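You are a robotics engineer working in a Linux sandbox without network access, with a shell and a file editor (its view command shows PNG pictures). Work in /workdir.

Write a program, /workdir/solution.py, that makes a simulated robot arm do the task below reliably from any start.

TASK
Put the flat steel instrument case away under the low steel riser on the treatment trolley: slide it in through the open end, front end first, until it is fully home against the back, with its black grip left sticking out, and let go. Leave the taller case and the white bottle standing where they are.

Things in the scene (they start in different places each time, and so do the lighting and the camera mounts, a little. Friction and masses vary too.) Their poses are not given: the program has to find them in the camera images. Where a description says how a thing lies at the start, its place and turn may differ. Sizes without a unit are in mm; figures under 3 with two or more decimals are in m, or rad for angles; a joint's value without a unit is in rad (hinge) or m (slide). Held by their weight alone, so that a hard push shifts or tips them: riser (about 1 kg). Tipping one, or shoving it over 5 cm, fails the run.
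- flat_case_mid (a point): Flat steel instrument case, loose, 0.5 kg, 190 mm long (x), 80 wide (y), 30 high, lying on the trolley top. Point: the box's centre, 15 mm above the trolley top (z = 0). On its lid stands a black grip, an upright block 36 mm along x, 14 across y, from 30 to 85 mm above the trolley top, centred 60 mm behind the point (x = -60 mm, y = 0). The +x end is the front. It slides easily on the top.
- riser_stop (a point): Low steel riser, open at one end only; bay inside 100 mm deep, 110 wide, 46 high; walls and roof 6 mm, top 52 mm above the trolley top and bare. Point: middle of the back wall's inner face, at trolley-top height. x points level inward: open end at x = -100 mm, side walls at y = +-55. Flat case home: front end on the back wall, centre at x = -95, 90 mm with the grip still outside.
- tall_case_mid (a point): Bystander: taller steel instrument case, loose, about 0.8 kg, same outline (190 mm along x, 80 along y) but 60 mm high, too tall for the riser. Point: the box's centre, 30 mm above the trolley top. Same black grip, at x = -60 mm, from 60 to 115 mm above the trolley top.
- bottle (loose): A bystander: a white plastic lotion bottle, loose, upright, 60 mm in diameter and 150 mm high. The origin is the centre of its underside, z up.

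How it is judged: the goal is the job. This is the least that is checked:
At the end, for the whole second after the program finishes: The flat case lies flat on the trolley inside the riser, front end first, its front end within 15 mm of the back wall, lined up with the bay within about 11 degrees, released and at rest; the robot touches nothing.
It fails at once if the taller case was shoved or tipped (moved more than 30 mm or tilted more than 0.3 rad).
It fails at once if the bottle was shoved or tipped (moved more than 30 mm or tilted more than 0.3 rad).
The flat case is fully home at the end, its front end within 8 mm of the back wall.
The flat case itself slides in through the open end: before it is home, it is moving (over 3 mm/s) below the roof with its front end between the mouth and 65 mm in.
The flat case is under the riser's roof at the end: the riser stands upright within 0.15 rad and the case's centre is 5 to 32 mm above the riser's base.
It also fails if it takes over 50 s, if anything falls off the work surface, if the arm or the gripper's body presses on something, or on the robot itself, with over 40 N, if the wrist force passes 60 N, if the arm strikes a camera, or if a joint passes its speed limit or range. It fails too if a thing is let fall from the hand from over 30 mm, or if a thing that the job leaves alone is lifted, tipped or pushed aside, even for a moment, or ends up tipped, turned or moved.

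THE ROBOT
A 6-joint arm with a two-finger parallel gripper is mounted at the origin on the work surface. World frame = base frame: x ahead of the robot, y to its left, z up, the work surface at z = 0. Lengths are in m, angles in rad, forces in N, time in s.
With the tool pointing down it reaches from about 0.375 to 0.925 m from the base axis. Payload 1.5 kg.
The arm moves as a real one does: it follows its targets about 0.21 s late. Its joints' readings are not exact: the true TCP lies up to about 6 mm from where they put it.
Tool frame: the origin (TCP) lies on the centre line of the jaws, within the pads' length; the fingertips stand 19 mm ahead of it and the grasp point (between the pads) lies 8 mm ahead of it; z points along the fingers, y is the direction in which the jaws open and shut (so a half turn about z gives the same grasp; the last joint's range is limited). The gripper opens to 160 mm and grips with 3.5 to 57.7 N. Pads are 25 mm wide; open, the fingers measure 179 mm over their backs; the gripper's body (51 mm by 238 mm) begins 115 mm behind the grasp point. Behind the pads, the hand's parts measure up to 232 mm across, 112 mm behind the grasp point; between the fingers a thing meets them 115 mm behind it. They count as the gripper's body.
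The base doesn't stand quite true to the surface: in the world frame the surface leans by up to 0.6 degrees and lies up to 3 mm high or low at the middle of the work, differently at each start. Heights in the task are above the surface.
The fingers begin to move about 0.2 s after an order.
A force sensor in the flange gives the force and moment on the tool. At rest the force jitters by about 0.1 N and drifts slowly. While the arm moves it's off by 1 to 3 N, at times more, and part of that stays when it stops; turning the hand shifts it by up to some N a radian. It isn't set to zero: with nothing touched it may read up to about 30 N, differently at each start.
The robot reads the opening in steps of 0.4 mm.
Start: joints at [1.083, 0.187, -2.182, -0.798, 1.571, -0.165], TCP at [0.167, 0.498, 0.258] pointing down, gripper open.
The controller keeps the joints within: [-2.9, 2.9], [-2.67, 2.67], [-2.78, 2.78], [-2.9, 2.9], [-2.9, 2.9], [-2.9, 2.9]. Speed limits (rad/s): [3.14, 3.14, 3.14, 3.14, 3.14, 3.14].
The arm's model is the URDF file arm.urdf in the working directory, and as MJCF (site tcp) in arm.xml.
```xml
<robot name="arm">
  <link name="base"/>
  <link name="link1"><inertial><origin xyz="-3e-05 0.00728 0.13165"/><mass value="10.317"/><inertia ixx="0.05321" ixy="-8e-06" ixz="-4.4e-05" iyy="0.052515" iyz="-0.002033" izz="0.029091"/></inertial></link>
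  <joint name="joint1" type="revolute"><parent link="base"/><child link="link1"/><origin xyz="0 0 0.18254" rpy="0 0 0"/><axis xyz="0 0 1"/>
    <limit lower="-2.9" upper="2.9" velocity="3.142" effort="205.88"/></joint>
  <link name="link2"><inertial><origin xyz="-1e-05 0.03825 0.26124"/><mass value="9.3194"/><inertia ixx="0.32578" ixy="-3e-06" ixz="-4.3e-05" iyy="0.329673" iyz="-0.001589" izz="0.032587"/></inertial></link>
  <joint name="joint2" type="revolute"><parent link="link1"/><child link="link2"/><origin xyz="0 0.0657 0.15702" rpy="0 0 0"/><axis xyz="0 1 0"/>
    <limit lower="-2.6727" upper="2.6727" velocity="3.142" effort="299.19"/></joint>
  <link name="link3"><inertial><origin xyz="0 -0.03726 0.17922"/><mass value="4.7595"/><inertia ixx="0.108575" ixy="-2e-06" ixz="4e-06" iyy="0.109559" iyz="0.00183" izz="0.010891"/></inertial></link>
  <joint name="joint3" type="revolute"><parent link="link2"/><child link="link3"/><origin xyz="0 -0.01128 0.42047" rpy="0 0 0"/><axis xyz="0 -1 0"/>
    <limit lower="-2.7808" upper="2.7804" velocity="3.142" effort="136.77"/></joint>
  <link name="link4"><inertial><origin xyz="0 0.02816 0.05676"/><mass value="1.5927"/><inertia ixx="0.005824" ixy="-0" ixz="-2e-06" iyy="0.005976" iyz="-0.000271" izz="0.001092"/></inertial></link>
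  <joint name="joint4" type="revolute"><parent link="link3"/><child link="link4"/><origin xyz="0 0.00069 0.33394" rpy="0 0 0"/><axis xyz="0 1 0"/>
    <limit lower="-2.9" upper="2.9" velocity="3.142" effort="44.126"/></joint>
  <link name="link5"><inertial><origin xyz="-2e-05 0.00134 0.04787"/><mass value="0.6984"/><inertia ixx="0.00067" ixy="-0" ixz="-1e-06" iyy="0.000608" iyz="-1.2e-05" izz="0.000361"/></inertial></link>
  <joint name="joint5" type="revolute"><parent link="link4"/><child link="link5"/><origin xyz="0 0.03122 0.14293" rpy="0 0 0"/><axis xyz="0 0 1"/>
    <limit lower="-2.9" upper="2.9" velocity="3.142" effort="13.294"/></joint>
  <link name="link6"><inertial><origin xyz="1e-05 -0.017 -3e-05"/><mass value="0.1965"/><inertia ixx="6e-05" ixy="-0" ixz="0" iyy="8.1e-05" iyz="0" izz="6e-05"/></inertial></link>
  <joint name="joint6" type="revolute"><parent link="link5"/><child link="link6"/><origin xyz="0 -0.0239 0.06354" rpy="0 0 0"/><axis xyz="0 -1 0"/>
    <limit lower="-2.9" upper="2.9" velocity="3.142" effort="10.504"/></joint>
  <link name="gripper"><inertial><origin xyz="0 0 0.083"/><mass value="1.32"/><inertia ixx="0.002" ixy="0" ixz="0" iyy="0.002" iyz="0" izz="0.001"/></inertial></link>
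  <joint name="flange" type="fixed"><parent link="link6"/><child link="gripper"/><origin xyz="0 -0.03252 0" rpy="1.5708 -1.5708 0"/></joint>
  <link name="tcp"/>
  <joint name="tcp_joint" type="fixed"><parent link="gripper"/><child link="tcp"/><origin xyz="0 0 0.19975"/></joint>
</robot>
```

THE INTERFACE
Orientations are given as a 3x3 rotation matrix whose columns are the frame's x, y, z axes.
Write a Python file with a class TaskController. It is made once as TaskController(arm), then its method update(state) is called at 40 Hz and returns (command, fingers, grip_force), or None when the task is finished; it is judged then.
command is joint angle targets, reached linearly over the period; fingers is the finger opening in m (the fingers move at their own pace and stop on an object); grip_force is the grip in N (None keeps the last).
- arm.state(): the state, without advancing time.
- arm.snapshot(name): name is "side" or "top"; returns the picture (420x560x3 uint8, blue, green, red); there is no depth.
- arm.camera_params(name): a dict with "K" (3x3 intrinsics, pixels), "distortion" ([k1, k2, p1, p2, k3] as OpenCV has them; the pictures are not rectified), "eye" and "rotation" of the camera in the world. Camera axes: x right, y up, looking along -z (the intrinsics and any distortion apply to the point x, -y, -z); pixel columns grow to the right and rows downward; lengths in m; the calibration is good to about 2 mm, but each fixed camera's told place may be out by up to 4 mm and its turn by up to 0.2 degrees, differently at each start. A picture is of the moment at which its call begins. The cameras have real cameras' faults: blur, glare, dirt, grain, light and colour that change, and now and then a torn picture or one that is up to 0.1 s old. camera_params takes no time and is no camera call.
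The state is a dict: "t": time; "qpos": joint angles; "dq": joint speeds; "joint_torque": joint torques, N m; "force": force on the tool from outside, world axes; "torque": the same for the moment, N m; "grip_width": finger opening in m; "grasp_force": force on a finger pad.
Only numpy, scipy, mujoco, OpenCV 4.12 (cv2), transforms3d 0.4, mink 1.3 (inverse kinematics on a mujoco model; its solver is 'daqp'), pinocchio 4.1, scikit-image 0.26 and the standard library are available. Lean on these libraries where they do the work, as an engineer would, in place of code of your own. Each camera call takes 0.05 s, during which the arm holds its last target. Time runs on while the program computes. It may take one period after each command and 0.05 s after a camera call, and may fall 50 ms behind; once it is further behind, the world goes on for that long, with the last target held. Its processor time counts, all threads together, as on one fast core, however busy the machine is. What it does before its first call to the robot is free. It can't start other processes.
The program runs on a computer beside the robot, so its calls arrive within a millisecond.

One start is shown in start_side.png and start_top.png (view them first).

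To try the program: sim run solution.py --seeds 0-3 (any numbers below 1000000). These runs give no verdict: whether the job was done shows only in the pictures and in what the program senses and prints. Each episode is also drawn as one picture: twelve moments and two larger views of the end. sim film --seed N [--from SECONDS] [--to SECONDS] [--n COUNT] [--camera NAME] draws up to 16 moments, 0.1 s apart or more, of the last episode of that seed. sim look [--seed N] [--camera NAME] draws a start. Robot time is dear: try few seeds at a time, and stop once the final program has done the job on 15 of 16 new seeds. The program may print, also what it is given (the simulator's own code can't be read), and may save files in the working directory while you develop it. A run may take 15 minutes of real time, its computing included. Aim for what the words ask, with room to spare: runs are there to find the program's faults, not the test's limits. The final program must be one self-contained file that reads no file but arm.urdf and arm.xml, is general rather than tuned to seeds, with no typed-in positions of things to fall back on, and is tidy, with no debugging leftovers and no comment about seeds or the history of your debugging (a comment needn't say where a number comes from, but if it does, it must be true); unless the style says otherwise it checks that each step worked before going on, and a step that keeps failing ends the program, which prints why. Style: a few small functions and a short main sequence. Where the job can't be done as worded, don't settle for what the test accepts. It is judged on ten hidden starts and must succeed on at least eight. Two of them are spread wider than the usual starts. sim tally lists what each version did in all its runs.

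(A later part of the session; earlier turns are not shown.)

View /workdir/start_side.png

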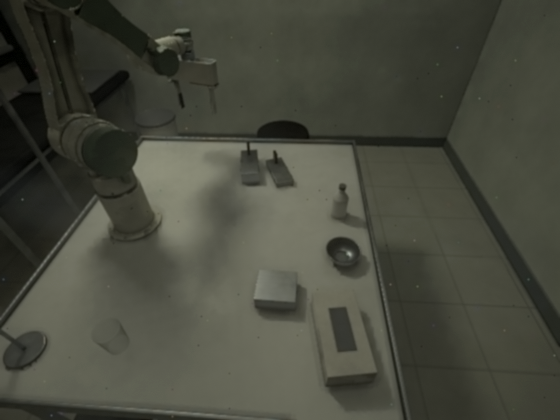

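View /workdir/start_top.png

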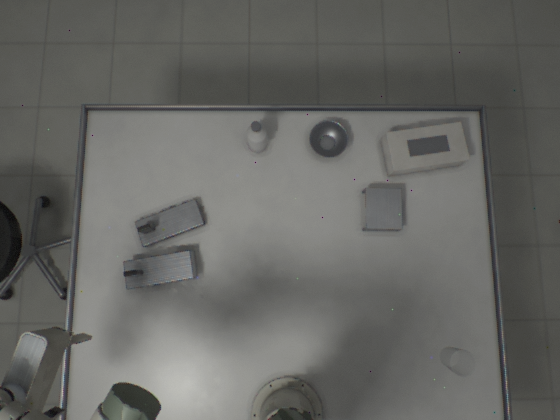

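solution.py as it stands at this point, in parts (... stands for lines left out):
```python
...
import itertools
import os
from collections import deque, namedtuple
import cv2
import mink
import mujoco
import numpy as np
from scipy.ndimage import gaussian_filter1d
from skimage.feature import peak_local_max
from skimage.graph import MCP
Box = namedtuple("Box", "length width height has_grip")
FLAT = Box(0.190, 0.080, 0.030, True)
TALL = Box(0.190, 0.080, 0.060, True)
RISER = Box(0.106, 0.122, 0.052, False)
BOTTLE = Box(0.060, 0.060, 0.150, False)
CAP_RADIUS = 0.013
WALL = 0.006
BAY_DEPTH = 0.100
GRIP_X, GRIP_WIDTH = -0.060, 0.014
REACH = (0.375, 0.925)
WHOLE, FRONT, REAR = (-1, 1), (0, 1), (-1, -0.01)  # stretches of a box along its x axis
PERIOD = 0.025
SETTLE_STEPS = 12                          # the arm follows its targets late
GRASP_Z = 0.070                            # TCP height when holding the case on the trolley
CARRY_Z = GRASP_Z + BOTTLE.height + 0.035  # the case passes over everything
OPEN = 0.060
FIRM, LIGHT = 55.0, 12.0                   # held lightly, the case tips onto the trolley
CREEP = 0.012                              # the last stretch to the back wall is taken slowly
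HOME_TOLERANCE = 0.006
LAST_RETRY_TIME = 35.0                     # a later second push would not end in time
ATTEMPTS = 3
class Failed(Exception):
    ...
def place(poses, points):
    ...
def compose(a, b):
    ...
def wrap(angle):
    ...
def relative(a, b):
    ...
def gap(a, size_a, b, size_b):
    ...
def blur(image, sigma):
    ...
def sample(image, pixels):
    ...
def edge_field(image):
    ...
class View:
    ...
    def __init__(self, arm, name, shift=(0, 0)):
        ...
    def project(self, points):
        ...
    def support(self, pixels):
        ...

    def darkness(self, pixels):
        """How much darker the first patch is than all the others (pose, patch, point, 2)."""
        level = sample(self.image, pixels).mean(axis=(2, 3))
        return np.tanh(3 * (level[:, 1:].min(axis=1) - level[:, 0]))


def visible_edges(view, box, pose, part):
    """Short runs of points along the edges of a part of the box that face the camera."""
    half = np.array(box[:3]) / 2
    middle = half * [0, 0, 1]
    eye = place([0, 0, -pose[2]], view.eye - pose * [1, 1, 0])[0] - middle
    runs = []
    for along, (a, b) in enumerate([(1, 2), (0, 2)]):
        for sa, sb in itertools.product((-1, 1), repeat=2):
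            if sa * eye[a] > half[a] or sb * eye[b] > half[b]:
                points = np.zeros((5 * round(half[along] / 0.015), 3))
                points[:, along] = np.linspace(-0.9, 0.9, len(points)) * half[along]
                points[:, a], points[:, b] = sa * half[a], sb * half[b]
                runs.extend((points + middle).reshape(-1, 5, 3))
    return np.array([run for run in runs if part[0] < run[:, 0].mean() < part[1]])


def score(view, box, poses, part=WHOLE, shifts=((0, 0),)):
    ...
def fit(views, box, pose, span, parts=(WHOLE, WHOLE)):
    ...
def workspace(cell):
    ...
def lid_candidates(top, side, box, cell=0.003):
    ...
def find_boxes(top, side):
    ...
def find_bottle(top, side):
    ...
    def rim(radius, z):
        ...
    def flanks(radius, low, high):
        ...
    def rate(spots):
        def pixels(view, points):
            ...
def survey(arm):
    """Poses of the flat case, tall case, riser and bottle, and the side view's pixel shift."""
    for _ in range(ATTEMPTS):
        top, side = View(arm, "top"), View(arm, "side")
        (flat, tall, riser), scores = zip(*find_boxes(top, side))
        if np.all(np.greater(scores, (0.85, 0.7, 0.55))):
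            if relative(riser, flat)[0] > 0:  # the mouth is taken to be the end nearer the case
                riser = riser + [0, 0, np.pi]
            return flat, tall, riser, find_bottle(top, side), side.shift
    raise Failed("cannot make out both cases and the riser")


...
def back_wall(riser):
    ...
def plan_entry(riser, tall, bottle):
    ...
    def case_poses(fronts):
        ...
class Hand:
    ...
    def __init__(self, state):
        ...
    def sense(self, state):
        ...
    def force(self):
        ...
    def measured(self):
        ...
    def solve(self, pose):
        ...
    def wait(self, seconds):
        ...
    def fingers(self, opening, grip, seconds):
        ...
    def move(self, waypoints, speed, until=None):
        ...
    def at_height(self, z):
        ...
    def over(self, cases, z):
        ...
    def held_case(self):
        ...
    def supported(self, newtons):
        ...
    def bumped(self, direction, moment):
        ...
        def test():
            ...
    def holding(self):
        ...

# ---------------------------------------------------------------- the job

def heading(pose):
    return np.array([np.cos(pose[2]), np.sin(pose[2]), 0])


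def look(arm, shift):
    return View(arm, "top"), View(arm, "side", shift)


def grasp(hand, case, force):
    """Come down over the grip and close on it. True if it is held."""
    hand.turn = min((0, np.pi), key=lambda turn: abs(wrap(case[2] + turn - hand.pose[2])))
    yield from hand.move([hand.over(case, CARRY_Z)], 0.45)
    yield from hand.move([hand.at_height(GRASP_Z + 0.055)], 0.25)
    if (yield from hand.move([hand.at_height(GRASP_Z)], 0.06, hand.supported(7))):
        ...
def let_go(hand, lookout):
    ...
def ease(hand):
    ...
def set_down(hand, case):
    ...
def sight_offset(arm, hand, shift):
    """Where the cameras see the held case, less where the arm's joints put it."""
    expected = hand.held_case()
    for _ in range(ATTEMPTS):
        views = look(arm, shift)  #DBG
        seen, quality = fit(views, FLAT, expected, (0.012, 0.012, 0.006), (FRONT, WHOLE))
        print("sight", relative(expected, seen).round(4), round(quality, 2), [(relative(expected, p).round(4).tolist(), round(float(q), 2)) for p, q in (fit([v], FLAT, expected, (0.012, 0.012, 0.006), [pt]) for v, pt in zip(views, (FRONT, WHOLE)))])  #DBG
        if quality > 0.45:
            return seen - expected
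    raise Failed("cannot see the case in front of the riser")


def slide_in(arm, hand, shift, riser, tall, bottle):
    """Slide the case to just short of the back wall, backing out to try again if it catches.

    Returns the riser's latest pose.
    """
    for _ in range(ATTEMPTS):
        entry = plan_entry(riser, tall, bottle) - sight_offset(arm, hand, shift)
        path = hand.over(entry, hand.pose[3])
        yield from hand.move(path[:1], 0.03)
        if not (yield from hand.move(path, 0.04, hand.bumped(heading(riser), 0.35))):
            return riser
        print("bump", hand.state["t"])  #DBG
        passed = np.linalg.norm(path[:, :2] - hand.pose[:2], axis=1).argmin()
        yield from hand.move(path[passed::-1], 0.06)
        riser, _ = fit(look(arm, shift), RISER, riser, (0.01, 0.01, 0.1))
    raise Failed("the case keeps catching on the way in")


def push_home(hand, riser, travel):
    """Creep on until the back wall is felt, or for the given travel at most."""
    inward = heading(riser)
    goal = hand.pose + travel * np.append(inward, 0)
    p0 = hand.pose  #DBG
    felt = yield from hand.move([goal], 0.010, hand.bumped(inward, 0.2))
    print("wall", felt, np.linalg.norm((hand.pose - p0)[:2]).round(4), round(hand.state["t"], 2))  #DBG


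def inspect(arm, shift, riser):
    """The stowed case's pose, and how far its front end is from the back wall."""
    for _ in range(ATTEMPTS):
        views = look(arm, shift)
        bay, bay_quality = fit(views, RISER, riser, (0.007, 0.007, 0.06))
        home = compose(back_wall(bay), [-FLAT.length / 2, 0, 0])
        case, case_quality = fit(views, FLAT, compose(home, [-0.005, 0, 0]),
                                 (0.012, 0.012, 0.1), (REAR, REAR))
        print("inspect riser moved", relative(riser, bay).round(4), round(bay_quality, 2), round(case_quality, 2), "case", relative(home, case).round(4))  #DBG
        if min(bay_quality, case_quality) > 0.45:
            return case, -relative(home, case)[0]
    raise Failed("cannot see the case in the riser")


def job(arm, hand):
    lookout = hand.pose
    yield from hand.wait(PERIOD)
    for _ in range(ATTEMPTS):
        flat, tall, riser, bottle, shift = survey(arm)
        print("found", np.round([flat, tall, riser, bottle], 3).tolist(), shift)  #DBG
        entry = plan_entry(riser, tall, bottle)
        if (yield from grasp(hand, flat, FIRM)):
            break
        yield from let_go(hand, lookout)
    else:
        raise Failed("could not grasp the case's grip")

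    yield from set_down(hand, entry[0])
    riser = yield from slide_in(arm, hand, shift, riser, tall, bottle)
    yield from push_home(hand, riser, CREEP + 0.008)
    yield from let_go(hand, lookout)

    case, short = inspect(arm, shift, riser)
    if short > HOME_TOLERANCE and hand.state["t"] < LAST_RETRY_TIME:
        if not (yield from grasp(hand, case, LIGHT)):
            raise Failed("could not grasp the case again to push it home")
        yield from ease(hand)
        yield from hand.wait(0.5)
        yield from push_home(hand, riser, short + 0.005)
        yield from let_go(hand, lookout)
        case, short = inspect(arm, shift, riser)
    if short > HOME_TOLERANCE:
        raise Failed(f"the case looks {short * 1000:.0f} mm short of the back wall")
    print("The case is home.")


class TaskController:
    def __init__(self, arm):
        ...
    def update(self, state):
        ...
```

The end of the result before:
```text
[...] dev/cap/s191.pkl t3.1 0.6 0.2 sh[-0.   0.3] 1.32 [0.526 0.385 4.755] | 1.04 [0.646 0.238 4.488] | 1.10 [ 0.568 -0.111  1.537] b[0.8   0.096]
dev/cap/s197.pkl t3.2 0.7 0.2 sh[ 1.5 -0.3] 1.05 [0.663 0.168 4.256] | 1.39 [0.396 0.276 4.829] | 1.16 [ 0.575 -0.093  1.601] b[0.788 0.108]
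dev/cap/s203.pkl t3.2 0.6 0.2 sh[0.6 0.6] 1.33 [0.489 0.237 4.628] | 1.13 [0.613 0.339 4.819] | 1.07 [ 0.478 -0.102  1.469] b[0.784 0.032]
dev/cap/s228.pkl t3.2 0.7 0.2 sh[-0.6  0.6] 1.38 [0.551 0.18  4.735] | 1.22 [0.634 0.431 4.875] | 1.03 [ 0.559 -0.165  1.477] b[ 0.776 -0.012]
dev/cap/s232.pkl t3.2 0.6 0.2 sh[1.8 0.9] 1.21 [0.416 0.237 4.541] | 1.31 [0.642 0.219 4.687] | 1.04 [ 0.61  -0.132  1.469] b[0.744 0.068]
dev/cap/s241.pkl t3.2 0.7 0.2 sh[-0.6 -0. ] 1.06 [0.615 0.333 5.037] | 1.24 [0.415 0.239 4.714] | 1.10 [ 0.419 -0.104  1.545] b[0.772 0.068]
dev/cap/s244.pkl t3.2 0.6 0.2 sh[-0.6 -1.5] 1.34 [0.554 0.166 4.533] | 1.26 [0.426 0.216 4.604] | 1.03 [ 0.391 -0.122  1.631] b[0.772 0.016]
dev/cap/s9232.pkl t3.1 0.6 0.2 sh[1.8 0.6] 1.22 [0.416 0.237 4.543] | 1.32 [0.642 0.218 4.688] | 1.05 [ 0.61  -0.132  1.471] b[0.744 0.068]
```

```bash
cd /workdir; cat solution.py dev/tail.py > f1.py; cat >> f1.py <<'E'
_so=sight_offset; _n=[0]
def sight_offset(*a):
    _n[0]+=1
    return _so(*a)+([0.021,0,0] if _n[0]==1 else 0)
E
cat solution.py dev/tail.py > f2.py; cat >> f2.py <<'E'
_ph=push_home; _n=[0]
def push_home(*a):
    _n[0]+=1
    if _n[0]>1: yield from _ph(*a)
E
sim run f1.py --seeds 7; sim run f2.py --seeds 5
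```

```text
seed 7: ran (36.03 s, 3.45 s of it while the program computed)
  peaks (forces smoothed over 0.04 s; joint_speed as a share of its limit): {'wrist_N': 7.89, 'joint_speed': 0.37}
  printed:
    bottle 4.34 1.89
    found [[0.51, 0.156, 4.745], [0.394, 0.282, 4.76], [0.457, -0.27, 4.603], [0.744, 0.04, 0.0]] [-0.9  0.3]
    room 0.015 [-0.116  0.     0.   ] [-0.012  0.     0.   ] 27
    room 0.015 [-0.116  0.     0.   ] [-0.012  0.     0.   ] 27
    sight [-0.001  -0.0017  0.0072] 1.08 [([0.0099, -0.0017, 0.0056], 1.1), ([0.0001, -0.0048, -0.0084], 1.07)]
    bump 21.225
    room 0.015 [-0.116  0.     0.   ] [-0.012  0.     0.   ] 27
    sight [ 0.0005 -0.0007  0.008 ] 1.01 [([-0.0007, -0.0005, -0.0036], 1.07), ([0.0023, -0.0058, -0.0084], 0.97)]
    wall True 0.0143 29.25
    inspect riser moved [0.0014 0.0001 0.008 ] 0.92 1.01 case [-0.0022  0.0002  0.01  ]
    The case is home.
    /workdir/dev/log/216168692.pkl
seed 7 drawn, picture: /workdir/pics/film_38_7.png
1 run
seed 5: ran (43.16 s, 3.28 s of it while the program computed)
  peaks (forces smoothed over 0.04 s; joint_speed as a share of its limit): {'wrist_N': 7.02, 'joint_speed': 0.42}
  printed:
    bottle 4.57 1.6
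    found [[0.443, 0.206, 4.638], [0.576, 0.354, 4.881], [0.44, -0.151, 4.637], [0.752, 0.108, 0.0]] [-0.6  1.2]
    room 0.015 [-0.116  0.     0.   ] [-0.012  0.     0.   ] 27
    room 0.015 [-0.116  0.     0.   ] [-0.012  0.     0.   ] 27
    sight [-0.0013 -0.0037  0.0066] 0.91 [([-0.0013, -0.0037, 0.0042], 1.16), ([0.013, -0.0022, -0.002], 0.69)]
    inspect riser moved [0.0004 0.0003 0.    ] 0.72 1.01 case [-0.0139  0.0005  0.0033]
    wall True 0.0118 36.68
    inspect riser moved [0.0014 0.0001 0.004 ] 0.72 0.97 case [-0.0036 -0.0023  0.0067]
    The case is home.
    /workdir/dev/log/216208765.pkl
seed 5 drawn, picture: /workdir/pics/film_39_5.png
1 run
```

```bash
cd /workdir; cp solution.py dev/solution_dbg.py; python - <<'E'
s=open('solution.py').read()
def rep(a,b):
    global s
    assert a in s,a
    s=s.replace(a,b)
rep("        views = look(arm, shift)  #DBG\n        seen, quality = fit(views, FLAT, expected, (0.012, 0.012, 0.006), (FRONT, WHOLE))","        views = look(arm, shift)\n        seen, quality = fit(views, FLAT, expected, (0.012, 0.012, 0.006), (FRONT, WHOLE))")
s=''.join(l for l in s.splitlines(True) if '#DBG' not in l)
rep("""    felt = yield from hand.move([goal], 0.010, hand.bumped(inward, 0.2))
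""","""    if not (yield from hand.move([goal], 0.010, hand.bumped(inward, 0.2))):
        print("The back wall was not felt; the cameras will tell whether the case is home.")
""")
rep('print("The case is home.")','print(f"The case is home; the cameras put it {short * 1000:.1f} mm from the back wall.")')
rep('''top, side = View(arm, "top"), View(arm, "side")''','top, side = look(arm)')
rep('''def look(arm, shift):
    return View(arm, "top"), View(arm, "side", shift)


''','')
rep("def visible_edges",'''def look(arm, shift=(0, 0)):
    return View(arm, "top"), View(arm, "side", shift)


def visible_edges''')
rep('''        passed = np''','''        print("The case caught on the way in; backing out.")
        passed = np''')
rep('''            break
        yield from let_go''','''            break
        print("The grasp missed; looking again.")
        yield from let_go''')
open('solution.py','w').write(s)
E
rm f1.py f2.py dbg.py; awk 'length>100{print FILENAME": "FNR}' solution.py; cat solution.py
```

```text
solution.py: 176
solution.py: 233
solution.py: 298
solution.py: 363
"""Slide the flat instrument case home under the riser.

The cases and the riser are found by fitting box outlines to both cameras' pictures. The flat
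case is lifted by its grip, set down before the mouth, lined up by sight and slid in until the
wrist feels the back wall. Planar poses are (x, y, yaw); hand poses are (x, y, yaw, z).
"""
import itertools
import os
from collections import deque, namedtuple

import cv2
import mink
import mujoco
import numpy as np
from scipy.ndimage import gaussian_filter1d
from skimage.feature import peak_local_max
from skimage.graph import MCP

Box = namedtuple("Box", "length width height has_grip")
FLAT = Box(0.190, 0.080, 0.030, True)
TALL = Box(0.190, 0.080, 0.060, True)
RISER = Box(0.106, 0.122, 0.052, False)
BOTTLE = Box(0.060, 0.060, 0.150, False)
CAP_RADIUS = 0.013
WALL = 0.006
BAY_DEPTH = 0.100
GRIP_X, GRIP_WIDTH = -0.060, 0.014
REACH = (0.375, 0.925)
WHOLE, FRONT, REAR = (-1, 1), (0, 1), (-1, -0.01)  # stretches of a box along its x axis

PERIOD = 0.025
SETTLE_STEPS = 12                          # the arm follows its targets late
GRASP_Z = 0.070                            # TCP height when holding the case on the trolley
CARRY_Z = GRASP_Z + BOTTLE.height + 0.035  # the case passes over everything
OPEN = 0.060
FIRM, LIGHT = 55.0, 12.0                   # held lightly, the case tips onto the trolley
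CREEP = 0.012                              # the last stretch to the back wall is taken slowly
HOME_TOLERANCE = 0.006
LAST_RETRY_TIME = 35.0                     # a later second push would not end in time
ATTEMPTS = 3


class Failed(Exception):
    """A step did not work; the message says why."""


# ---------------------------------------------------------------- geometry

def place(poses, points):
    """Body-frame points (..., 3) placed at each of the planar poses (n, 3): (n, ..., 3)."""
    x, y, yaw = (v.reshape((-1,) + (1,) * (points.ndim - 1)) for v in np.atleast_2d(poses).T)
    c, s = np.cos(yaw), np.sin(yaw)
    px, py, pz = np.moveaxis(points, -1, 0)
    return np.stack([x + c * px - s * py, y + s * px + c * py, pz + 0 * x], axis=-1)


def compose(a, b):
    """The planar pose(s) b, given in frame(s) a, in the frame that a is given in."""
    (x, y, yaw), (dx, dy, turn) = np.moveaxis(a, -1, 0), np.moveaxis(b, -1, 0)
    c, s = np.cos(yaw), np.sin(yaw)
    return np.stack([x + c * dx - s * dy, y + s * dx + c * dy, yaw + turn], axis=-1)


def wrap(angle):
    return (angle + np.pi) % (2 * np.pi) - np.pi


def relative(a, b):
    """The planar pose(s) b as seen from frame(s) a."""
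    local = compose(a * [0, 0, -1], (b - a) * [1, 1, 0])
    local[..., 2] = wrap(b[..., 2] - a[..., 2])
    return local


def gap(a, size_a, b, size_b):
    """Clearance between two rectangles along their best separating axis."""
    gaps = []
    for local, own, other in ((relative(a, b), size_a, size_b), (relative(b, a), size_b, size_a)):
        c, s = np.abs(np.cos(local[..., 2])), np.abs(np.sin(local[..., 2]))
        gaps.append(np.abs(local[..., 0]) - (own[0] + c * other[0] + s * other[1]) / 2)
        gaps.append(np.abs(local[..., 1]) - (own[1] + s * other[0] + c * other[1]) / 2)
    return np.max(gaps, axis=0)


# ---------------------------------------------------------------- vision

def blur(image, sigma):
    return cv2.GaussianBlur(image, (0, 0), sigma)


def sample(image, pixels):
    rows = pixels.reshape(len(pixels), -1, 2).astype(np.float32)
    values = cv2.remap(image, rows, None, cv2.INTER_LINEAR, borderMode=cv2.BORDER_REPLICATE)
    return values.reshape(pixels.shape[:-1] + image.shape[2:])


def edge_field(image):
    """Edges as (cos, sin) of twice their normal's angle, scaled by the local contrast."""
    light = blur(image @ np.float32([0.2, 0.6, 0.2]), 0.7)
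    tints = [blur(cv2.medianBlur(image[..., k] - image[..., 1], 3), 1.0) for k in (0, 2)]
    layers = np.dstack([light] + tints)
    gu, gv = (cv2.Scharr(layers, -1, *order, scale=1 / 32) for order in ((1, 0), (0, 1)))
    field = blur(np.dstack([(gu * gu - gv * gv).sum(axis=2), (2 * gu * gv).sum(axis=2)]), 0.6)
    field /= blur((gu * gu + gv * gv).sum(axis=2), 2.5)[..., None] + 0.008 ** 2
    return field / np.sqrt(np.linalg.norm(field, axis=2, keepdims=True) + 0.3)


class View:
    """One camera's picture: several frames merged, rectified and in log brightness."""

    def __init__(self, arm, name, shift=(0, 0)):
        camera = arm.camera_params(name)
        frames = np.sort([arm.snapshot(name) for _ in range(5)], axis=0)
        picture = frames[1:-1].mean(axis=0, dtype=np.float32)
        self.image = np.log(cv2.undistort(picture, camera["K"], camera["distortion"]) + 10)
        self.edges = edge_field(self.image)
        self.eye = camera["eye"]
        self.matrix = camera["K"] @ np.diag([1, -1, -1]) @ camera["rotation"].T
        self.shift = shift  # pixels, making up for calibration error

    def project(self, points):
        p = (points - self.eye) @ self.matrix.T
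        return p[..., :2] / p[..., 2:] + self.shift

    def support(self, pixels):
        """How well the picture's edges follow runs of pixels (pose, run, point, 2)."""
        du, dv = np.moveaxis(pixels[:, :, -1] - pixels[:, :, 0], -1, 0)
        normal = np.dstack([dv * dv - du * du, -2 * du * dv]) / (du * du + dv * dv)[..., None]
        return (sample(self.edges, pixels).mean(axis=2) * normal).sum(axis=2)

    def darkness(self, pixels):
        """How much darker the first patch is than all the others (pose, patch, point, 2)."""
        level = sample(self.image, pixels).mean(axis=(2, 3))
        return np.tanh(3 * (level[:, 1:].min(axis=1) - level[:, 0]))


def look(arm, shift=(0, 0)):
    return View(arm, "top"), View(arm, "side", shift)


def visible_edges(view, box, pose, part):
    """Short runs of points along the edges of a part of the box that face the camera."""
    half = np.array(box[:3]) / 2
    middle = half * [0, 0, 1]
    eye = place([0, 0, -pose[2]], view.eye - pose * [1, 1, 0])[0] - middle
    runs = []
    for along, (a, b) in enumerate([(1, 2), (0, 2)]):
        for sa, sb in itertools.product((-1, 1), repeat=2):
            if sa * eye[a] > half[a] or sb * eye[b] > half[b]:
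                points = np.zeros((5 * round(half[along] / 0.015), 3))
                points[:, along] = np.linspace(-0.9, 0.9, len(points)) * half[along]
                points[:, a], points[:, b] = sa * half[a], sb * half[b]
                runs.extend((points + middle).reshape(-1, 5, 3))
    return np.array([run for run in runs if part[0] < run[:, 0].mean() < part[1]])


def score(view, box, poses, part=WHOLE, shifts=((0, 0),)):
    """Evidence for the box at each pose, or at each pixel shift: about 1 where it truly is."""
    shifts = np.array(shifts)[:, None, None]
    runs = visible_edges(view, box, np.atleast_2d(poses).mean(axis=0), part)
    weights = np.where(runs[:, 0, 2] > box.height / 2, 1.0, 0.5)
    total = view.support(view.project(place(poses, runs)) + shifts) @ weights / weights.sum()
    if box.has_grip and part[0] < GRIP_X:
        patches = np.array([[[GRIP_X + dx, dy, box.height + dz]
                             for dx in (-0.01, 0.01) for dz in (0.01, 0.03, 0.05)]
                            for dy in (0, -0.016, 0.016)])
        total += 0.4 * view.darkness(view.project(place(poses, patches)) + shifts)
    return total


def fit(views, box, pose, span, parts=(WHOLE, WHOLE)):
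    """The best pose near the given one, by coarse-to-fine search, and its mean score."""
    grid = np.array(list(itertools.product(np.linspace(-1, 1, 7), repeat=3))) * span
    for scale in (1, 0.3, 0.1):
        poses = pose + grid * scale
        scores = np.mean([score(view, box, poses, part) for view, part in zip(views, parts)], axis=0)
        pose = poses[scores.argmax()]
    return pose, scores.max()


def workspace(cell):
    """A ground grid ahead of the robot, and which of its points are about within reach."""
    x, y = np.meshgrid(np.arange(0.1, 1.05, cell), np.arange(-0.8, 0.8, cell))
    return x, y, np.abs(np.hypot(x, y) - np.mean(REACH)) < np.ptp(REACH) / 2 + 0.08


def lid_candidates(top, side, box, cell=0.003):
    """Rough poses at which all four edges of the box's lid show, in pictures of the lid's plane."""
    x, y, reachable = workspace(cell)
    plane = np.dstack([x, y, np.full_like(x, box.height)])
    above, aslant = (edge_field(sample(view.image, view.project(plane))) for view in (top, side))
    field = above + 0.3 * blur(aslant, 1.5)
    length, width = (round(size / 2 / cell) for size in box[:2])
    centre, canvas = np.array(x.shape[::-1]) / 2, (round(np.hypot(*x.shape)),) * 2
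    yaws = np.radians(np.arange(0, 180, 3))
    scores = []
    for yaw in yaws:
        rotation = cv2.getRotationMatrix2D(centre, np.degrees(yaw), 1)
        rotation[:, 2] += canvas[0] / 2 - centre
        facing = field @ np.float32([np.cos(2 * yaw), np.sin(2 * yaw)])
        facing = cv2.warpAffine(facing, rotation, canvas)
        ends = np.maximum(cv2.blur(facing, (1, 2 * width + 1)), 0.03)
        sides = np.maximum(cv2.blur(-facing, (2 * length + 1, 1)), 0.03)
        product = (np.roll(ends, length, 1) * np.roll(ends, -length, 1)
                   * np.roll(sides, width, 0) * np.roll(sides, -width, 0))
        scores.append(cv2.warpAffine(product, cv2.invertAffineTransform(rotation), x.shape[::-1]))
    scores = np.array(scores)
    for i, j in peak_local_max(scores.max(axis=0) * reachable, min_distance=3, num_peaks=16):
        for turn in (0, np.pi) if box.has_grip else (0,):
            yield np.array([x[i, j], y[i, j], yaws[scores[:, i, j].argmax()] + turn])


def find_boxes(top, side):
    """The flat case, tall case and riser that together explain both pictures best.

    Also sets the side view's pixel shift so that it agrees with the top view.
    """
    boxes = (FLAT, TALL, RISER)
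    shifts = np.array(list(itertools.product(np.arange(-3.6, 3.7, 0.3), repeat=2)))
    options = []
    for box in boxes:
        fits = [fit([top], box, pose, (0.009, 0.009, 0.09))
                for pose in lid_candidates(top, side, box)]
        rated = [(pose, seen + score(side, box, pose, shifts=shifts)) for pose, seen in fits]
        options.append(sorted(rated, key=lambda option: -option[1].max())[:10])
    scenes = [scene for scene in itertools.product(*options)
              if all(np.hypot(*(a[0] - b[0])[:2]) > 0.075
                     for a, b in itertools.combinations(scene, 2))]
    if not scenes:
        raise Failed("cannot see two cases and a riser")
    scene = max(scenes, key=lambda scene: sum(rating for _, rating in scene).max())
    side.shift = shifts[sum(rating for _, rating in scene).argmax()]
    return [fit([top, side], box, pose, (0.002, 0.002, 0.03)) for box, (pose, _) in zip(boxes, scene)]


def find_bottle(top, side):
    """The bottle's pose, from the rims and flanks of its body and of its dark cap."""
    def rim(radius, z):
        angles = np.arange(8)[:, None] * np.pi / 4 + [-0.2, 0, 0.2]
        return np.dstack([radius * np.cos(angles), radius * np.sin(angles), z + 0 * angles])

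    def flanks(radius, low, high):
        return np.linspace([[0, -radius, low], [0, radius, low]],
                           [[0, -radius, high], [0, radius, high]], 5, axis=1)

    def rate(spots):
        def pixels(view, points):
            bearings = np.arctan2(*(spots - view.eye[:2]).T[::-1])
            return view.project(place(np.column_stack([spots, bearings]), points))
        radius, height = BOTTLE.width / 2, BOTTLE.height
        cap = np.array([[[0, dy, height - 0.008]] for dy in (0, -0.024, 0.024)])
        return (2 * top.support(pixels(top, rim(CAP_RADIUS, height))).mean(axis=1)
                + top.support(pixels(top, rim(radius, 0.09))).mean(axis=1)
                + side.support(pixels(side, flanks(radius, 0.015, 0.085))).min(axis=1)
                + side.support(pixels(side, flanks(CAP_RADIUS, height - 0.02, height))).min(axis=1)
                + np.minimum(*(view.darkness(pixels(view, cap)) for view in (top, side))))

    x, y, reachable = workspace(0.004)
    spots = np.dstack([x, y])[reachable]
    ratings = np.concatenate([rate(chunk) for chunk in np.array_split(spots, 8)])
    return np.append(spots[ratings.argmax()], 0)


def survey(arm):
    """Poses of the flat case, tall case, riser and bottle, and the side view's pixel shift."""
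    for _ in range(ATTEMPTS):
        top, side = look(arm)
        (flat, tall, riser), scores = zip(*find_boxes(top, side))
        if np.all(np.greater(scores, (0.85, 0.7, 0.55))):
            if relative(riser, flat)[0] > 0:  # the mouth is taken to be the end nearer the case
                riser = riser + [0, 0, np.pi]
            return flat, tall, riser, find_bottle(top, side), side.shift
    raise Failed("cannot make out both cases and the riser")


# ---------------------------------------------------------------- planning

def back_wall(riser):
    return compose(riser, [RISER.length / 2 - WALL, 0, 0])


def plan_entry(riser, tall, bottle):
    """Case poses from just outside the mouth to nearly home.

    The way is straight unless it has to slant to clear a bystander or to stay within reach.
    """
    def case_poses(fronts):
        return compose(back_wall(riser), compose(fronts, [-FLAT.length / 2, 0, 0]))

    fronts = np.stack(np.meshgrid(np.linspace(-BAY_DEPTH - 0.044, -CREEP, 34),
                                  np.linspace(-0.03, 0.03, 31), np.linspace(-0.7, 0.7, 71),
                                  indexing="ij"), axis=-1)
    cases = case_poses(fronts)
    walls = [compose(riser, [0, sign * (RISER.width - WALL) / 2, 0]) for sign in (-1, 1)]
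    room = np.min([gap(cases, FLAT, wall, (RISER.length, WALL)) for wall in walls] + [
        gap(cases, FLAT, tall, TALL) - 0.004,
        gap(cases, FLAT, bottle, BOTTLE) - 0.008,
        np.linalg.norm(compose(cases, [GRIP_X, 0, 0])[..., :2], axis=-1) - REACH[0] - 0.002], axis=0)
    cost = np.exp(-room.clip(-0.02, 0.015) / 0.003) + 20 * fronts[..., 1] ** 2 + fronts[..., 2] ** 2
    clear_of_roof = gap(cases, FLAT, riser, RISER) > 0.013
    clear_of_roof &= fronts[..., 0] < -BAY_DEPTH
    search = MCP(cost, offsets=list(itertools.product((0, 1), (-1, 0, 1), (-1, 0, 1))))
    totals, _ = search.find_costs(np.argwhere(clear_of_roof))
    end = (len(cost) - 1,) + np.unravel_index(totals[-1].argmin(), cost.shape[1:])
    route = tuple(np.transpose(search.traceback(end)))
    if room[route].min() < 0.001:
        raise Failed("there is no clear way into the riser within reach")
    return case_poses(gaussian_filter1d(fronts[route], 0.8, axis=0, mode="nearest"))


# ---------------------------------------------------------------- motion

class Hand:
    """The downward-pointing gripper. Its motions are generators that yield one command a period."""

    def __init__(self, state):
        folder = os.path.dirname(os.path.abspath(__file__))
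        self.ik = mink.Configuration(mujoco.MjModel.from_xml_path(os.path.join(folder, "arm.xml")))
        self.task = mink.FrameTask("tcp", "site", position_cost=1.0, orientation_cost=0.5)
        self.limits = [mink.ConfigurationLimit(self.ik.model, min_distance_from_limits=0.008)]
        self.forces, self.moments = deque(maxlen=4), deque(maxlen=16)
        self.sense(state)
        self.joints = np.array(state["qpos"])
        self.pose = self.measured()
        self.opening, self.grip = OPEN, FIRM
        self.turn = 0.0  # the hand's yaw on the case: 0 or pi

    def sense(self, state):
        self.state = state
        self.forces.append(state["force"])
        self.moments.append(state["torque"])

    @property
    def force(self):
        return np.mean(self.forces, axis=0)

    def measured(self):
        self.ik.update(self.state["qpos"])
        tcp = self.ik.get_transform_frame_to_world("tcp", "site").as_matrix()
        return np.array([tcp[0, 3], tcp[1, 3], np.arctan2(tcp[1, 0], tcp[0, 0]), tcp[2, 3]])

    def solve(self, pose):
        x, y, yaw, z = pose
        down = mink.SO3.from_z_radians(yaw) @ mink.SO3.from_x_radians(np.pi)
        self.task.set_target(mink.SE3.from_rotation_and_translation(down, np.array([x, y, z])))
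        self.ik.update(self.joints)
        for _ in range(2):
            step = mink.solve_ik(self.ik, [self.task], 1.0, "daqp", 1e-6, limits=self.limits)
            self.ik.integrate_inplace(step, 1.0)
        if np.linalg.norm(self.task.compute_error(self.ik)) > 0.005:
            raise Failed(f"cannot reach ({x:.2f}, {y:.2f}, {z:.2f})")
        return self.ik.q

    def wait(self, seconds):
        for _ in range(round(seconds / PERIOD)):
            yield self.joints, self.opening, self.grip

    def fingers(self, opening, grip, seconds):
        self.opening, self.grip = opening, grip
        yield from self.wait(seconds)

    def move(self, waypoints, speed, until=None):
        """Pass through hand poses, arcing about the base. Halts and returns True once until() holds."""
        x, y, yaw, z = np.vstack([self.pose, waypoints]).T
        path = np.array([np.hypot(x, y), np.arctan2(y, x), np.unwrap(yaw), z])
        legs = np.linalg.norm(np.diff([x, y, 0.25 * path[2], z]), axis=0)
        distance = np.append(0, np.cumsum(legs))
        ramp = np.hanning(round((0.15 + 1.5 * speed) / PERIOD))
        pace = np.convolve(np.ones(int(distance[-1] / speed / PERIOD) + 1), ramp)
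        for s in np.pad(np.cumsum(pace) / pace.sum() * distance[-1], (0, SETTLE_STEPS), "edge"):
            if until and until():
                self.pose, self.joints = self.measured(), np.array(self.state["qpos"])
                yield from self.wait(SETTLE_STEPS * PERIOD)
                return True
            radius, bearing, yaw, z = (np.interp(s, distance, row) for row in path)
            self.pose = np.array([radius * np.cos(bearing), radius * np.sin(bearing), yaw, z])
            self.joints = self.solve(self.pose)
            yield from self.wait(PERIOD)
        return False

    def at_height(self, z):
        return np.append(self.pose[:3], z)

    def over(self, cases, z):
        """The hand pose(s) over the grip of a case at the given pose(s)."""
        return np.insert(compose(cases, [GRIP_X, 0, self.turn]), 3, z, axis=-1)

    def held_case(self):
        return compose(self.pose[:3] - [0, 0, self.turn], [-GRIP_X, 0, 0])

    def supported(self, newtons):
        """A test for a new upward force on the hand."""
        start = self.force[2]
        return lambda: self.force[2] - start > newtons

    def bumped(self, direction, moment):
        """A test for the held case meeting something while it travels in a level direction.

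        The riser slides under a few newtons, which shows far more clearly as a sudden
        pitching moment at the wrist than as a force.
        """
        axis = np.cross([0, 0, 1], direction)

        def test():
            pitch = np.array(self.moments) @ axis
            return pitch[-2:].mean() - pitch[:6].mean() > moment
        return test

    def holding(self):
        return abs(self.state["grip_width"] - GRIP_WIDTH) < 0.004


# ---------------------------------------------------------------- the job

def heading(pose):
    return np.array([np.cos(pose[2]), np.sin(pose[2]), 0])


def grasp(hand, case, force):
    """Come down over the grip and close on it. True if it is held."""
    hand.turn = min((0, np.pi), key=lambda turn: abs(wrap(case[2] + turn - hand.pose[2])))
    yield from hand.move([hand.over(case, CARRY_Z)], 0.45)
    yield from hand.move([hand.at_height(GRASP_Z + 0.055)], 0.25)
    if (yield from hand.move([hand.at_height(GRASP_Z)], 0.06, hand.supported(7))):
        return False
    yield from hand.fingers(0, LIGHT, 0.8)
    yield from hand.fingers(0, force, 0.35)
    return hand.holding()


def let_go(hand, lookout):
    """Open the fingers, rise, and move out of the cameras' way."""
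    yield from hand.fingers(OPEN, LIGHT, 0.7)
    if hand.state["grip_width"] < 2 * GRIP_WIDTH:
        raise Failed("the fingers did not open")
    yield from hand.move([hand.at_height(CARRY_Z)], 0.3)
    yield from hand.move([lookout], 0.45)


def ease(hand):
    """Hold the case lightly with most of its weight off the trolley, so that it slides freely."""
    hand.grip = LIGHT
    yield from hand.move([hand.at_height(hand.pose[3] + 0.002)], 0.02)


def set_down(hand, case):
    """Carry the case over the scene and lower it until the trolley takes its weight."""
    yield from hand.move([hand.at_height(CARRY_Z)], 0.2)
    yield from hand.move([hand.over(case, CARRY_Z)], 0.3)
    if not hand.holding():
        raise Failed("lost the case while carrying it")
    yield from hand.move([hand.at_height(GRASP_Z + 0.08)], 0.2)
    if (yield from hand.move([hand.at_height(GRASP_Z + 0.012)], 0.06, hand.supported(6))):
        raise Failed("something is in the way in front of the riser")
    if not (yield from hand.move([hand.at_height(GRASP_Z - 0.018)], 0.012, hand.supported(4))):
        raise Failed("did not feel the case land")
    yield from ease(hand)


def sight_offset(arm, hand, shift):
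    """Where the cameras see the held case, less where the arm's joints put it."""
    expected = hand.held_case()
    for _ in range(ATTEMPTS):
        views = look(arm, shift)
        seen, quality = fit(views, FLAT, expected, (0.012, 0.012, 0.006), (FRONT, WHOLE))
        if quality > 0.45:
            return seen - expected
    raise Failed("cannot see the case in front of the riser")


def slide_in(arm, hand, shift, riser, tall, bottle):
    """Slide the case to just short of the back wall, backing out to try again if it catches.

    Returns the riser's latest pose.
    """
    for _ in range(ATTEMPTS):
        entry = plan_entry(riser, tall, bottle) - sight_offset(arm, hand, shift)
        path = hand.over(entry, hand.pose[3])
        yield from hand.move(path[:1], 0.03)
        if not (yield from hand.move(path, 0.04, hand.bumped(heading(riser), 0.35))):
            return riser
        print("The case caught on the way in; backing out.")
        passed = np.linalg.norm(path[:, :2] - hand.pose[:2], axis=1).argmin()
        yield from hand.move(path[passed::-1], 0.06)
        riser, _ = fit(look(arm, shift), RISER, riser, (0.01, 0.01, 0.1))
    raise Failed("the case keeps catching on the way in")


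def push_home(hand, riser, travel):
    """Creep on until the back wall is felt, or for the given travel at most."""
    inward = heading(riser)
    goal = hand.pose + travel * np.append(inward, 0)
    if not (yield from hand.move([goal], 0.010, hand.bumped(inward, 0.2))):
        print("The back wall was not felt; the cameras will tell whether the case is home.")


def inspect(arm, shift, riser):
    """The stowed case's pose, and how far its front end is from the back wall."""
    for _ in range(ATTEMPTS):
        views = look(arm, shift)
        bay, bay_quality = fit(views, RISER, riser, (0.007, 0.007, 0.06))
        home = compose(back_wall(bay), [-FLAT.length / 2, 0, 0])
        case, case_quality = fit(views, FLAT, compose(home, [-0.005, 0, 0]),
                                 (0.012, 0.012, 0.1), (REAR, REAR))
        if min(bay_quality, case_quality) > 0.45:
            return case, -relative(home, case)[0]
    raise Failed("cannot see the case in the riser")


def job(arm, hand):
    lookout = hand.pose
    yield from hand.wait(PERIOD)
    for _ in range(ATTEMPTS):
        flat, tall, riser, bottle, shift = survey(arm)
        entry = plan_entry(riser, tall, bottle)
        if (yield from grasp(hand, flat, FIRM)):
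            break
        print("The grasp missed; looking again.")
        yield from let_go(hand, lookout)
    else:
        raise Failed("could not grasp the case's grip")

    yield from set_down(hand, entry[0])
    riser = yield from slide_in(arm, hand, shift, riser, tall, bottle)
    yield from push_home(hand, riser, CREEP + 0.008)
    yield from let_go(hand, lookout)

    case, short = inspect(arm, shift, riser)
    if short > HOME_TOLERANCE and hand.state["t"] < LAST_RETRY_TIME:
        if not (yield from grasp(hand, case, LIGHT)):
            raise Failed("could not grasp the case again to push it home")
        yield from ease(hand)
        yield from hand.wait(0.5)
        yield from push_home(hand, riser, short + 0.005)
        yield from let_go(hand, lookout)
        case, short = inspect(arm, shift, riser)
    if short > HOME_TOLERANCE:
        raise Failed(f"the case looks {short * 1000:.0f} mm short of the back wall")
    print(f"The case is home; the cameras put it {short * 1000:.1f} mm from the back wall.")


class TaskController:
    def __init__(self, arm):
        self.hand = Hand(arm.state())
        self.steps = job(arm, self.hand)

    def update(self, state):
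        self.hand.sense(state)
        try:
            return next(self.steps, None)
        except Failed as reason:
            print(f"Stopped: {reason}")
            return None
```

```bash
cd /workdir; python - <<'E'
s=open('solution.py').read()
def rep(a,b):
    global s
    assert a in s,a
    s=s.replace(a,b)
rep("np.mean([score(view, box, poses, part) for view, part in zip(views, parts)], axis=0)","np.mean([score(view, box, poses, part)\n                          for view, part in zip(views, parts)], axis=0)")
rep("0.03)) for box, (pose, _) in zip(boxes, scene)]","0.03))\n            for box, (pose, _) in zip(boxes, scene)]")
rep('''    room = np.min([gap(cases, FLAT, wall, (RISER.length, WALL)) for wall in walls] + [
        gap(cases, FLAT, tall, TALL) - 0.004,
        gap(cases, FLAT, bottle, BOTTLE) - 0.008,
        np.linalg.norm(compose(cases, [GRIP_X, 0, 0])[..., :2], axis=-1) - REACH[0] - 0.002], axis=0)
''','''    hand_radius = np.linalg.norm(compose(cases, [GRIP_X, 0, 0])[..., :2], axis=-1)
    room = np.min([*(gap(cases, FLAT, wall, (RISER.length, WALL)) for wall in walls),
                   gap(cases, FLAT, tall, TALL) - 0.004,
                   gap(cases, FLAT, bottle, BOTTLE) - 0.008,
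                   hand_radius - REACH[0] - 0.002], axis=0)
''')
rep("Halts and returns True once until() holds.","Halts, returning True, on until().")
open('solution.py','w').write(s)
E
sim run solution.py --seeds 5000-5007
```

```text
seed 5000: ran (31.43 s, 3.36 s of it while the program computed)
  peaks (forces smoothed over 0.04 s; joint_speed as a share of its limit): {'wrist_N': 6.86, 'joint_speed': 0.33}
  printed:
    The case is home; the cameras put it 3.2 mm from the back wall.
seed 5001: ran (31.51 s, 3.06 s of it while the program computed)
  peaks (forces smoothed over 0.04 s; joint_speed as a share of its limit): {'wrist_N': 10.22, 'joint_speed': 0.52}
  printed:
    The case is home; the cameras put it -1.3 mm from the back wall.
seed 5002: ran (31.27 s, 3.27 s of it while the program computed)
  peaks (forces smoothed over 0.04 s; joint_speed as a share of its limit): {'wrist_N': 8.79, 'joint_speed': 0.42}
  printed:
    The case is home; the cameras put it 3.6 mm from the back wall.
seed 5003: ran (30.79 s, 3.24 s of it while the program computed)
  peaks (forces smoothed over 0.04 s; joint_speed as a share of its limit): {'wrist_N': 8.28, 'joint_speed': 0.35}
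  printed:
    The case is home; the cameras put it 0.2 mm from the back wall.
seed 5004: ran (30.59 s, 2.69 s of it while the program computed)
  peaks (forces smoothed over 0.04 s; joint_speed as a share of its limit): {'wrist_N': 6.28, 'joint_speed': 0.37}
  printed:
    The case is home; the cameras put it -2.1 mm from the back wall.
seed 5005: ran (30.87 s, 2.92 s of it while the program computed)
  peaks (forces smoothed over 0.04 s; joint_speed as a share of its limit): {'wrist_N': 8.29, 'joint_speed': 0.35}
  printed:
    The case is home; the cameras put it -0.3 mm from the back wall.
seed 5006: ran (31.74 s, 3.47 s of it while the program computed)
  peaks (forces smoothed over 0.04 s; joint_speed as a share of its limit): {'wrist_N': 7.63, 'joint_speed': 0.33}
  printed:
    The case is home; the cameras put it -3.0 mm from the back wall.
seed 5007: ran (31.22 s, 3.14 s of it while the program computed)
  peaks (forces smoothed over 0.04 s; joint_speed as a share of its limit): {'wrist_N': 7.72, 'joint_speed': 0.42}
  printed:
    The case is home; the cameras put it 1.7 mm from the back wall.
seed 5000 drawn, picture: /workdir/pics/film_47_5000.png
seed 5001 drawn, picture: /workdir/pics/film_47_5001.png
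seed 5002 drawn, picture: /workdir/pics/film_47_5002.png
seed 5003 drawn, picture: /workdir/pics/film_47_5003.png
seed 5004 drawn, picture: /workdir/pics/film_47_5004.png
seed 5005 drawn, picture: /workdir/pics/film_47_5005.png
seed 5006 drawn, picture: /workdir/pics/film_47_5006.png
seed 5007 drawn, picture: /workdir/pics/film_47_5007.png
8 run
```

```bash
cd /workdir; sim run solution.py --seeds 5008-5015 | grep -v -E 'drawn|printed'; python - <<'E'
import cv2,glob,numpy as np
T=[]
for s in range(5000,5016):
    im=cv2.imread(glob.glob(f'pics/film_*_{s}.png')[0])
    a,b=im[50:190,70:240],im[500:640,970:1140]
    col=cv2.resize(np.vstack([a,b]),(182,300))
    t=np.hstack([im[750:1050,100:480],col]); cv2.putText(t,str(s),(5,290),0,.6,(0,255,255),1); T.append(t)
cv2.imwrite('dev/z.png',np.vstack([np.hstack(T[i:i+4]) for i in range(0,16,4)]))
E
```

View /workdir/dev/z.png

```text
seed 5008: ran (31.4 s, 3.3 s of it while the program computed)
  peaks (forces smoothed over 0.04 s; joint_speed as a share of its limit): {'wrist_N': 8.12, 'joint_speed': 0.51}
    The case is home; the cameras put it -2.1 mm from the back wall.
seed 5009: ran (31.3 s, 3.27 s of it while the program computed)
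  peaks (forces smoothed over 0.04 s; joint_speed as a share of its limit): {'wrist_N': 8.35, 'joint_speed': 0.43}
    The case is home; the cameras put it -1.7 mm from the back wall.
seed 5010: ran (31.57 s, 3.29 s of it while the program computed)
  peaks (forces smoothed over 0.04 s; joint_speed as a share of its limit): {'wrist_N': 10.07, 'joint_speed': 0.35}
    The case is home; the cameras put it -3.2 mm from the back wall.
seed 5011: ran (32.03 s, 3.38 s of it while the program computed)
  peaks (forces smoothed over 0.04 s; joint_speed as a share of its limit): {'wrist_N': 8.21, 'joint_speed': 0.32}
    The case is home; the cameras put it -1.1 mm from the back wall.
seed 5012: ran (30.69 s, 2.72 s of it while the program computed)
  peaks (forces smoothed over 0.04 s; joint_speed as a share of its limit): {'wrist_N': 6.83, 'joint_speed': 0.36}
    The case is home; the cameras put it 5.1 mm from the back wall.
seed 5013: ran (29.99 s, 2.42 s of it while the program computed)
  peaks (forces smoothed over 0.04 s; joint_speed as a share of its limit): {'wrist_N': 8.27, 'joint_speed': 0.32}
    The case is home; the cameras put it 3.5 mm from the back wall.
seed 5014: ran (31.13 s, 2.83 s of it while the program computed)
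  peaks (forces smoothed over 0.04 s; joint_speed as a share of its limit): {'wrist_N': 10.47, 'joint_speed': 0.4}
    The case is home; the cameras put it -0.2 mm from the back wall.
seed 5015: ran (30.87 s, 3.17 s of it while the program computed)
  peaks (forces smoothed over 0.04 s; joint_speed as a share of its limit): {'wrist_N': 6.94, 'joint_speed': 0.34}
    The case is home; the cameras put it -1.8 mm from the back wall.
8 run
```

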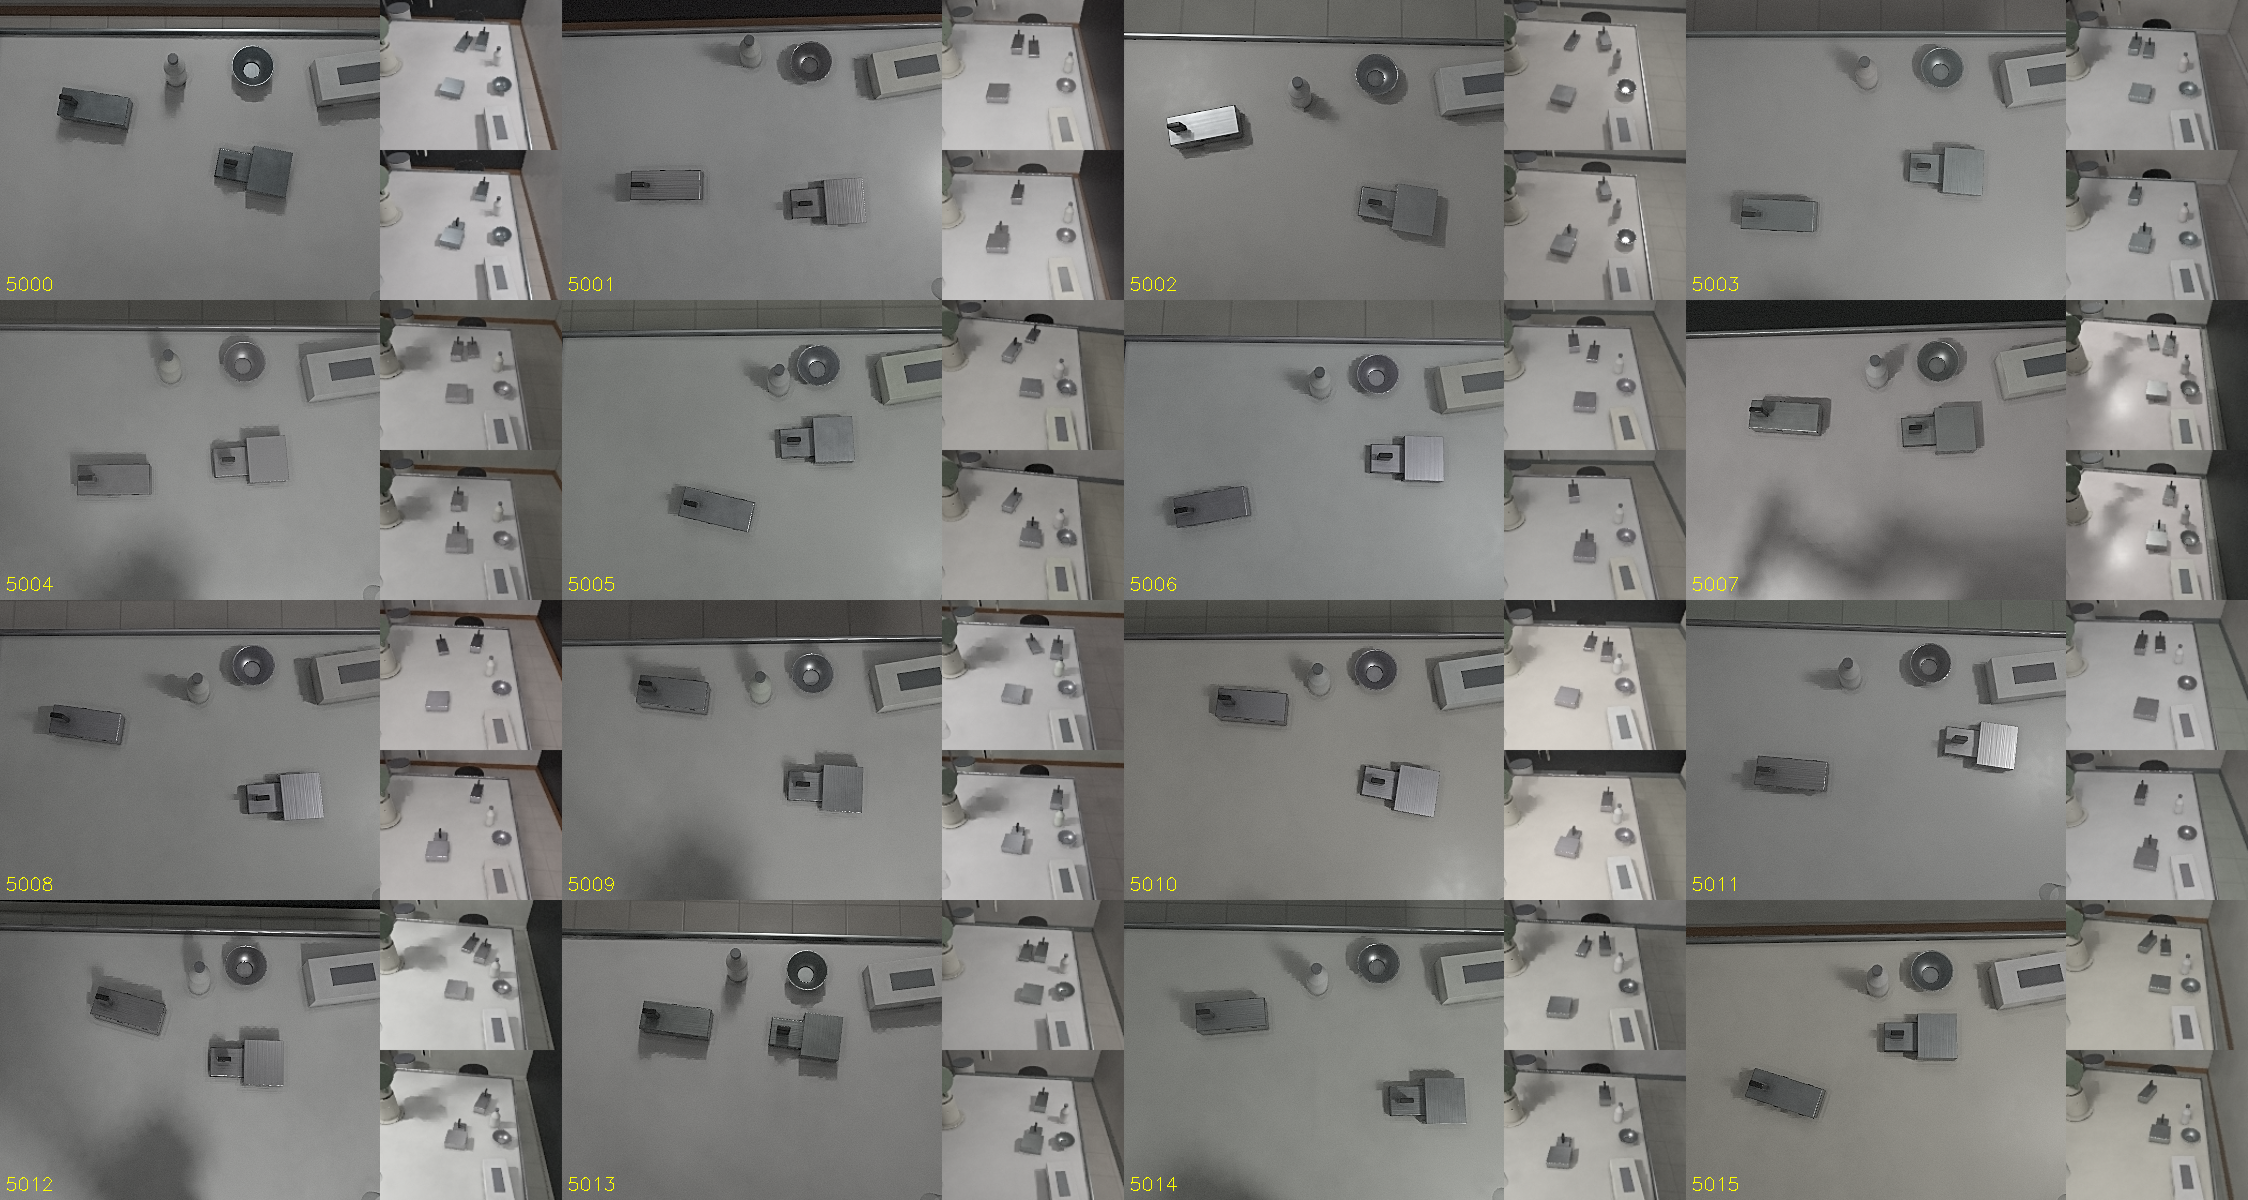

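```bash
cd /workdir; rm -rf __pycache__; sim tally
```

```text
version 1, dev/capture.py: 28 runs, on seeds 0-15,107,154,164,179,182,191,197,203,228,232,241,244; peak wrist force 0 N, highest fall 0 mm, largest shift of a thing to be left alone 0 mm
version 2, dbg.py: 1 runs, on seeds 3; peak wrist force 8 N, highest fall 0 mm, largest shift of a thing to be left alone 0 mm
version 3, dbg.py: 4 runs, on seeds 8-10,12; peak wrist force 10 N, highest fall 0 mm, largest shift of a thing to be left alone 0 mm
version 4, dbg.py: 4 runs, on seeds 230,232,241,244; peak wrist force 8 N, highest fall 0 mm, largest shift of a thing to be left alone 0 mm
version 5, f1.py: 1 runs, on seeds 7; peak wrist force 8 N, highest fall 0 mm, largest shift of a thing to be left alone 0 mm
version 6, f2.py: 1 runs, on seeds 5; peak wrist force 7 N, highest fall 0 mm, largest shift of a thing to be left alone 0 mm
version 7, solution.py as it stands: 16 runs, on seeds 5000-5015; peak wrist force 10 N, highest fall 0 mm, largest shift of a thing to be left alone 0 mm
```

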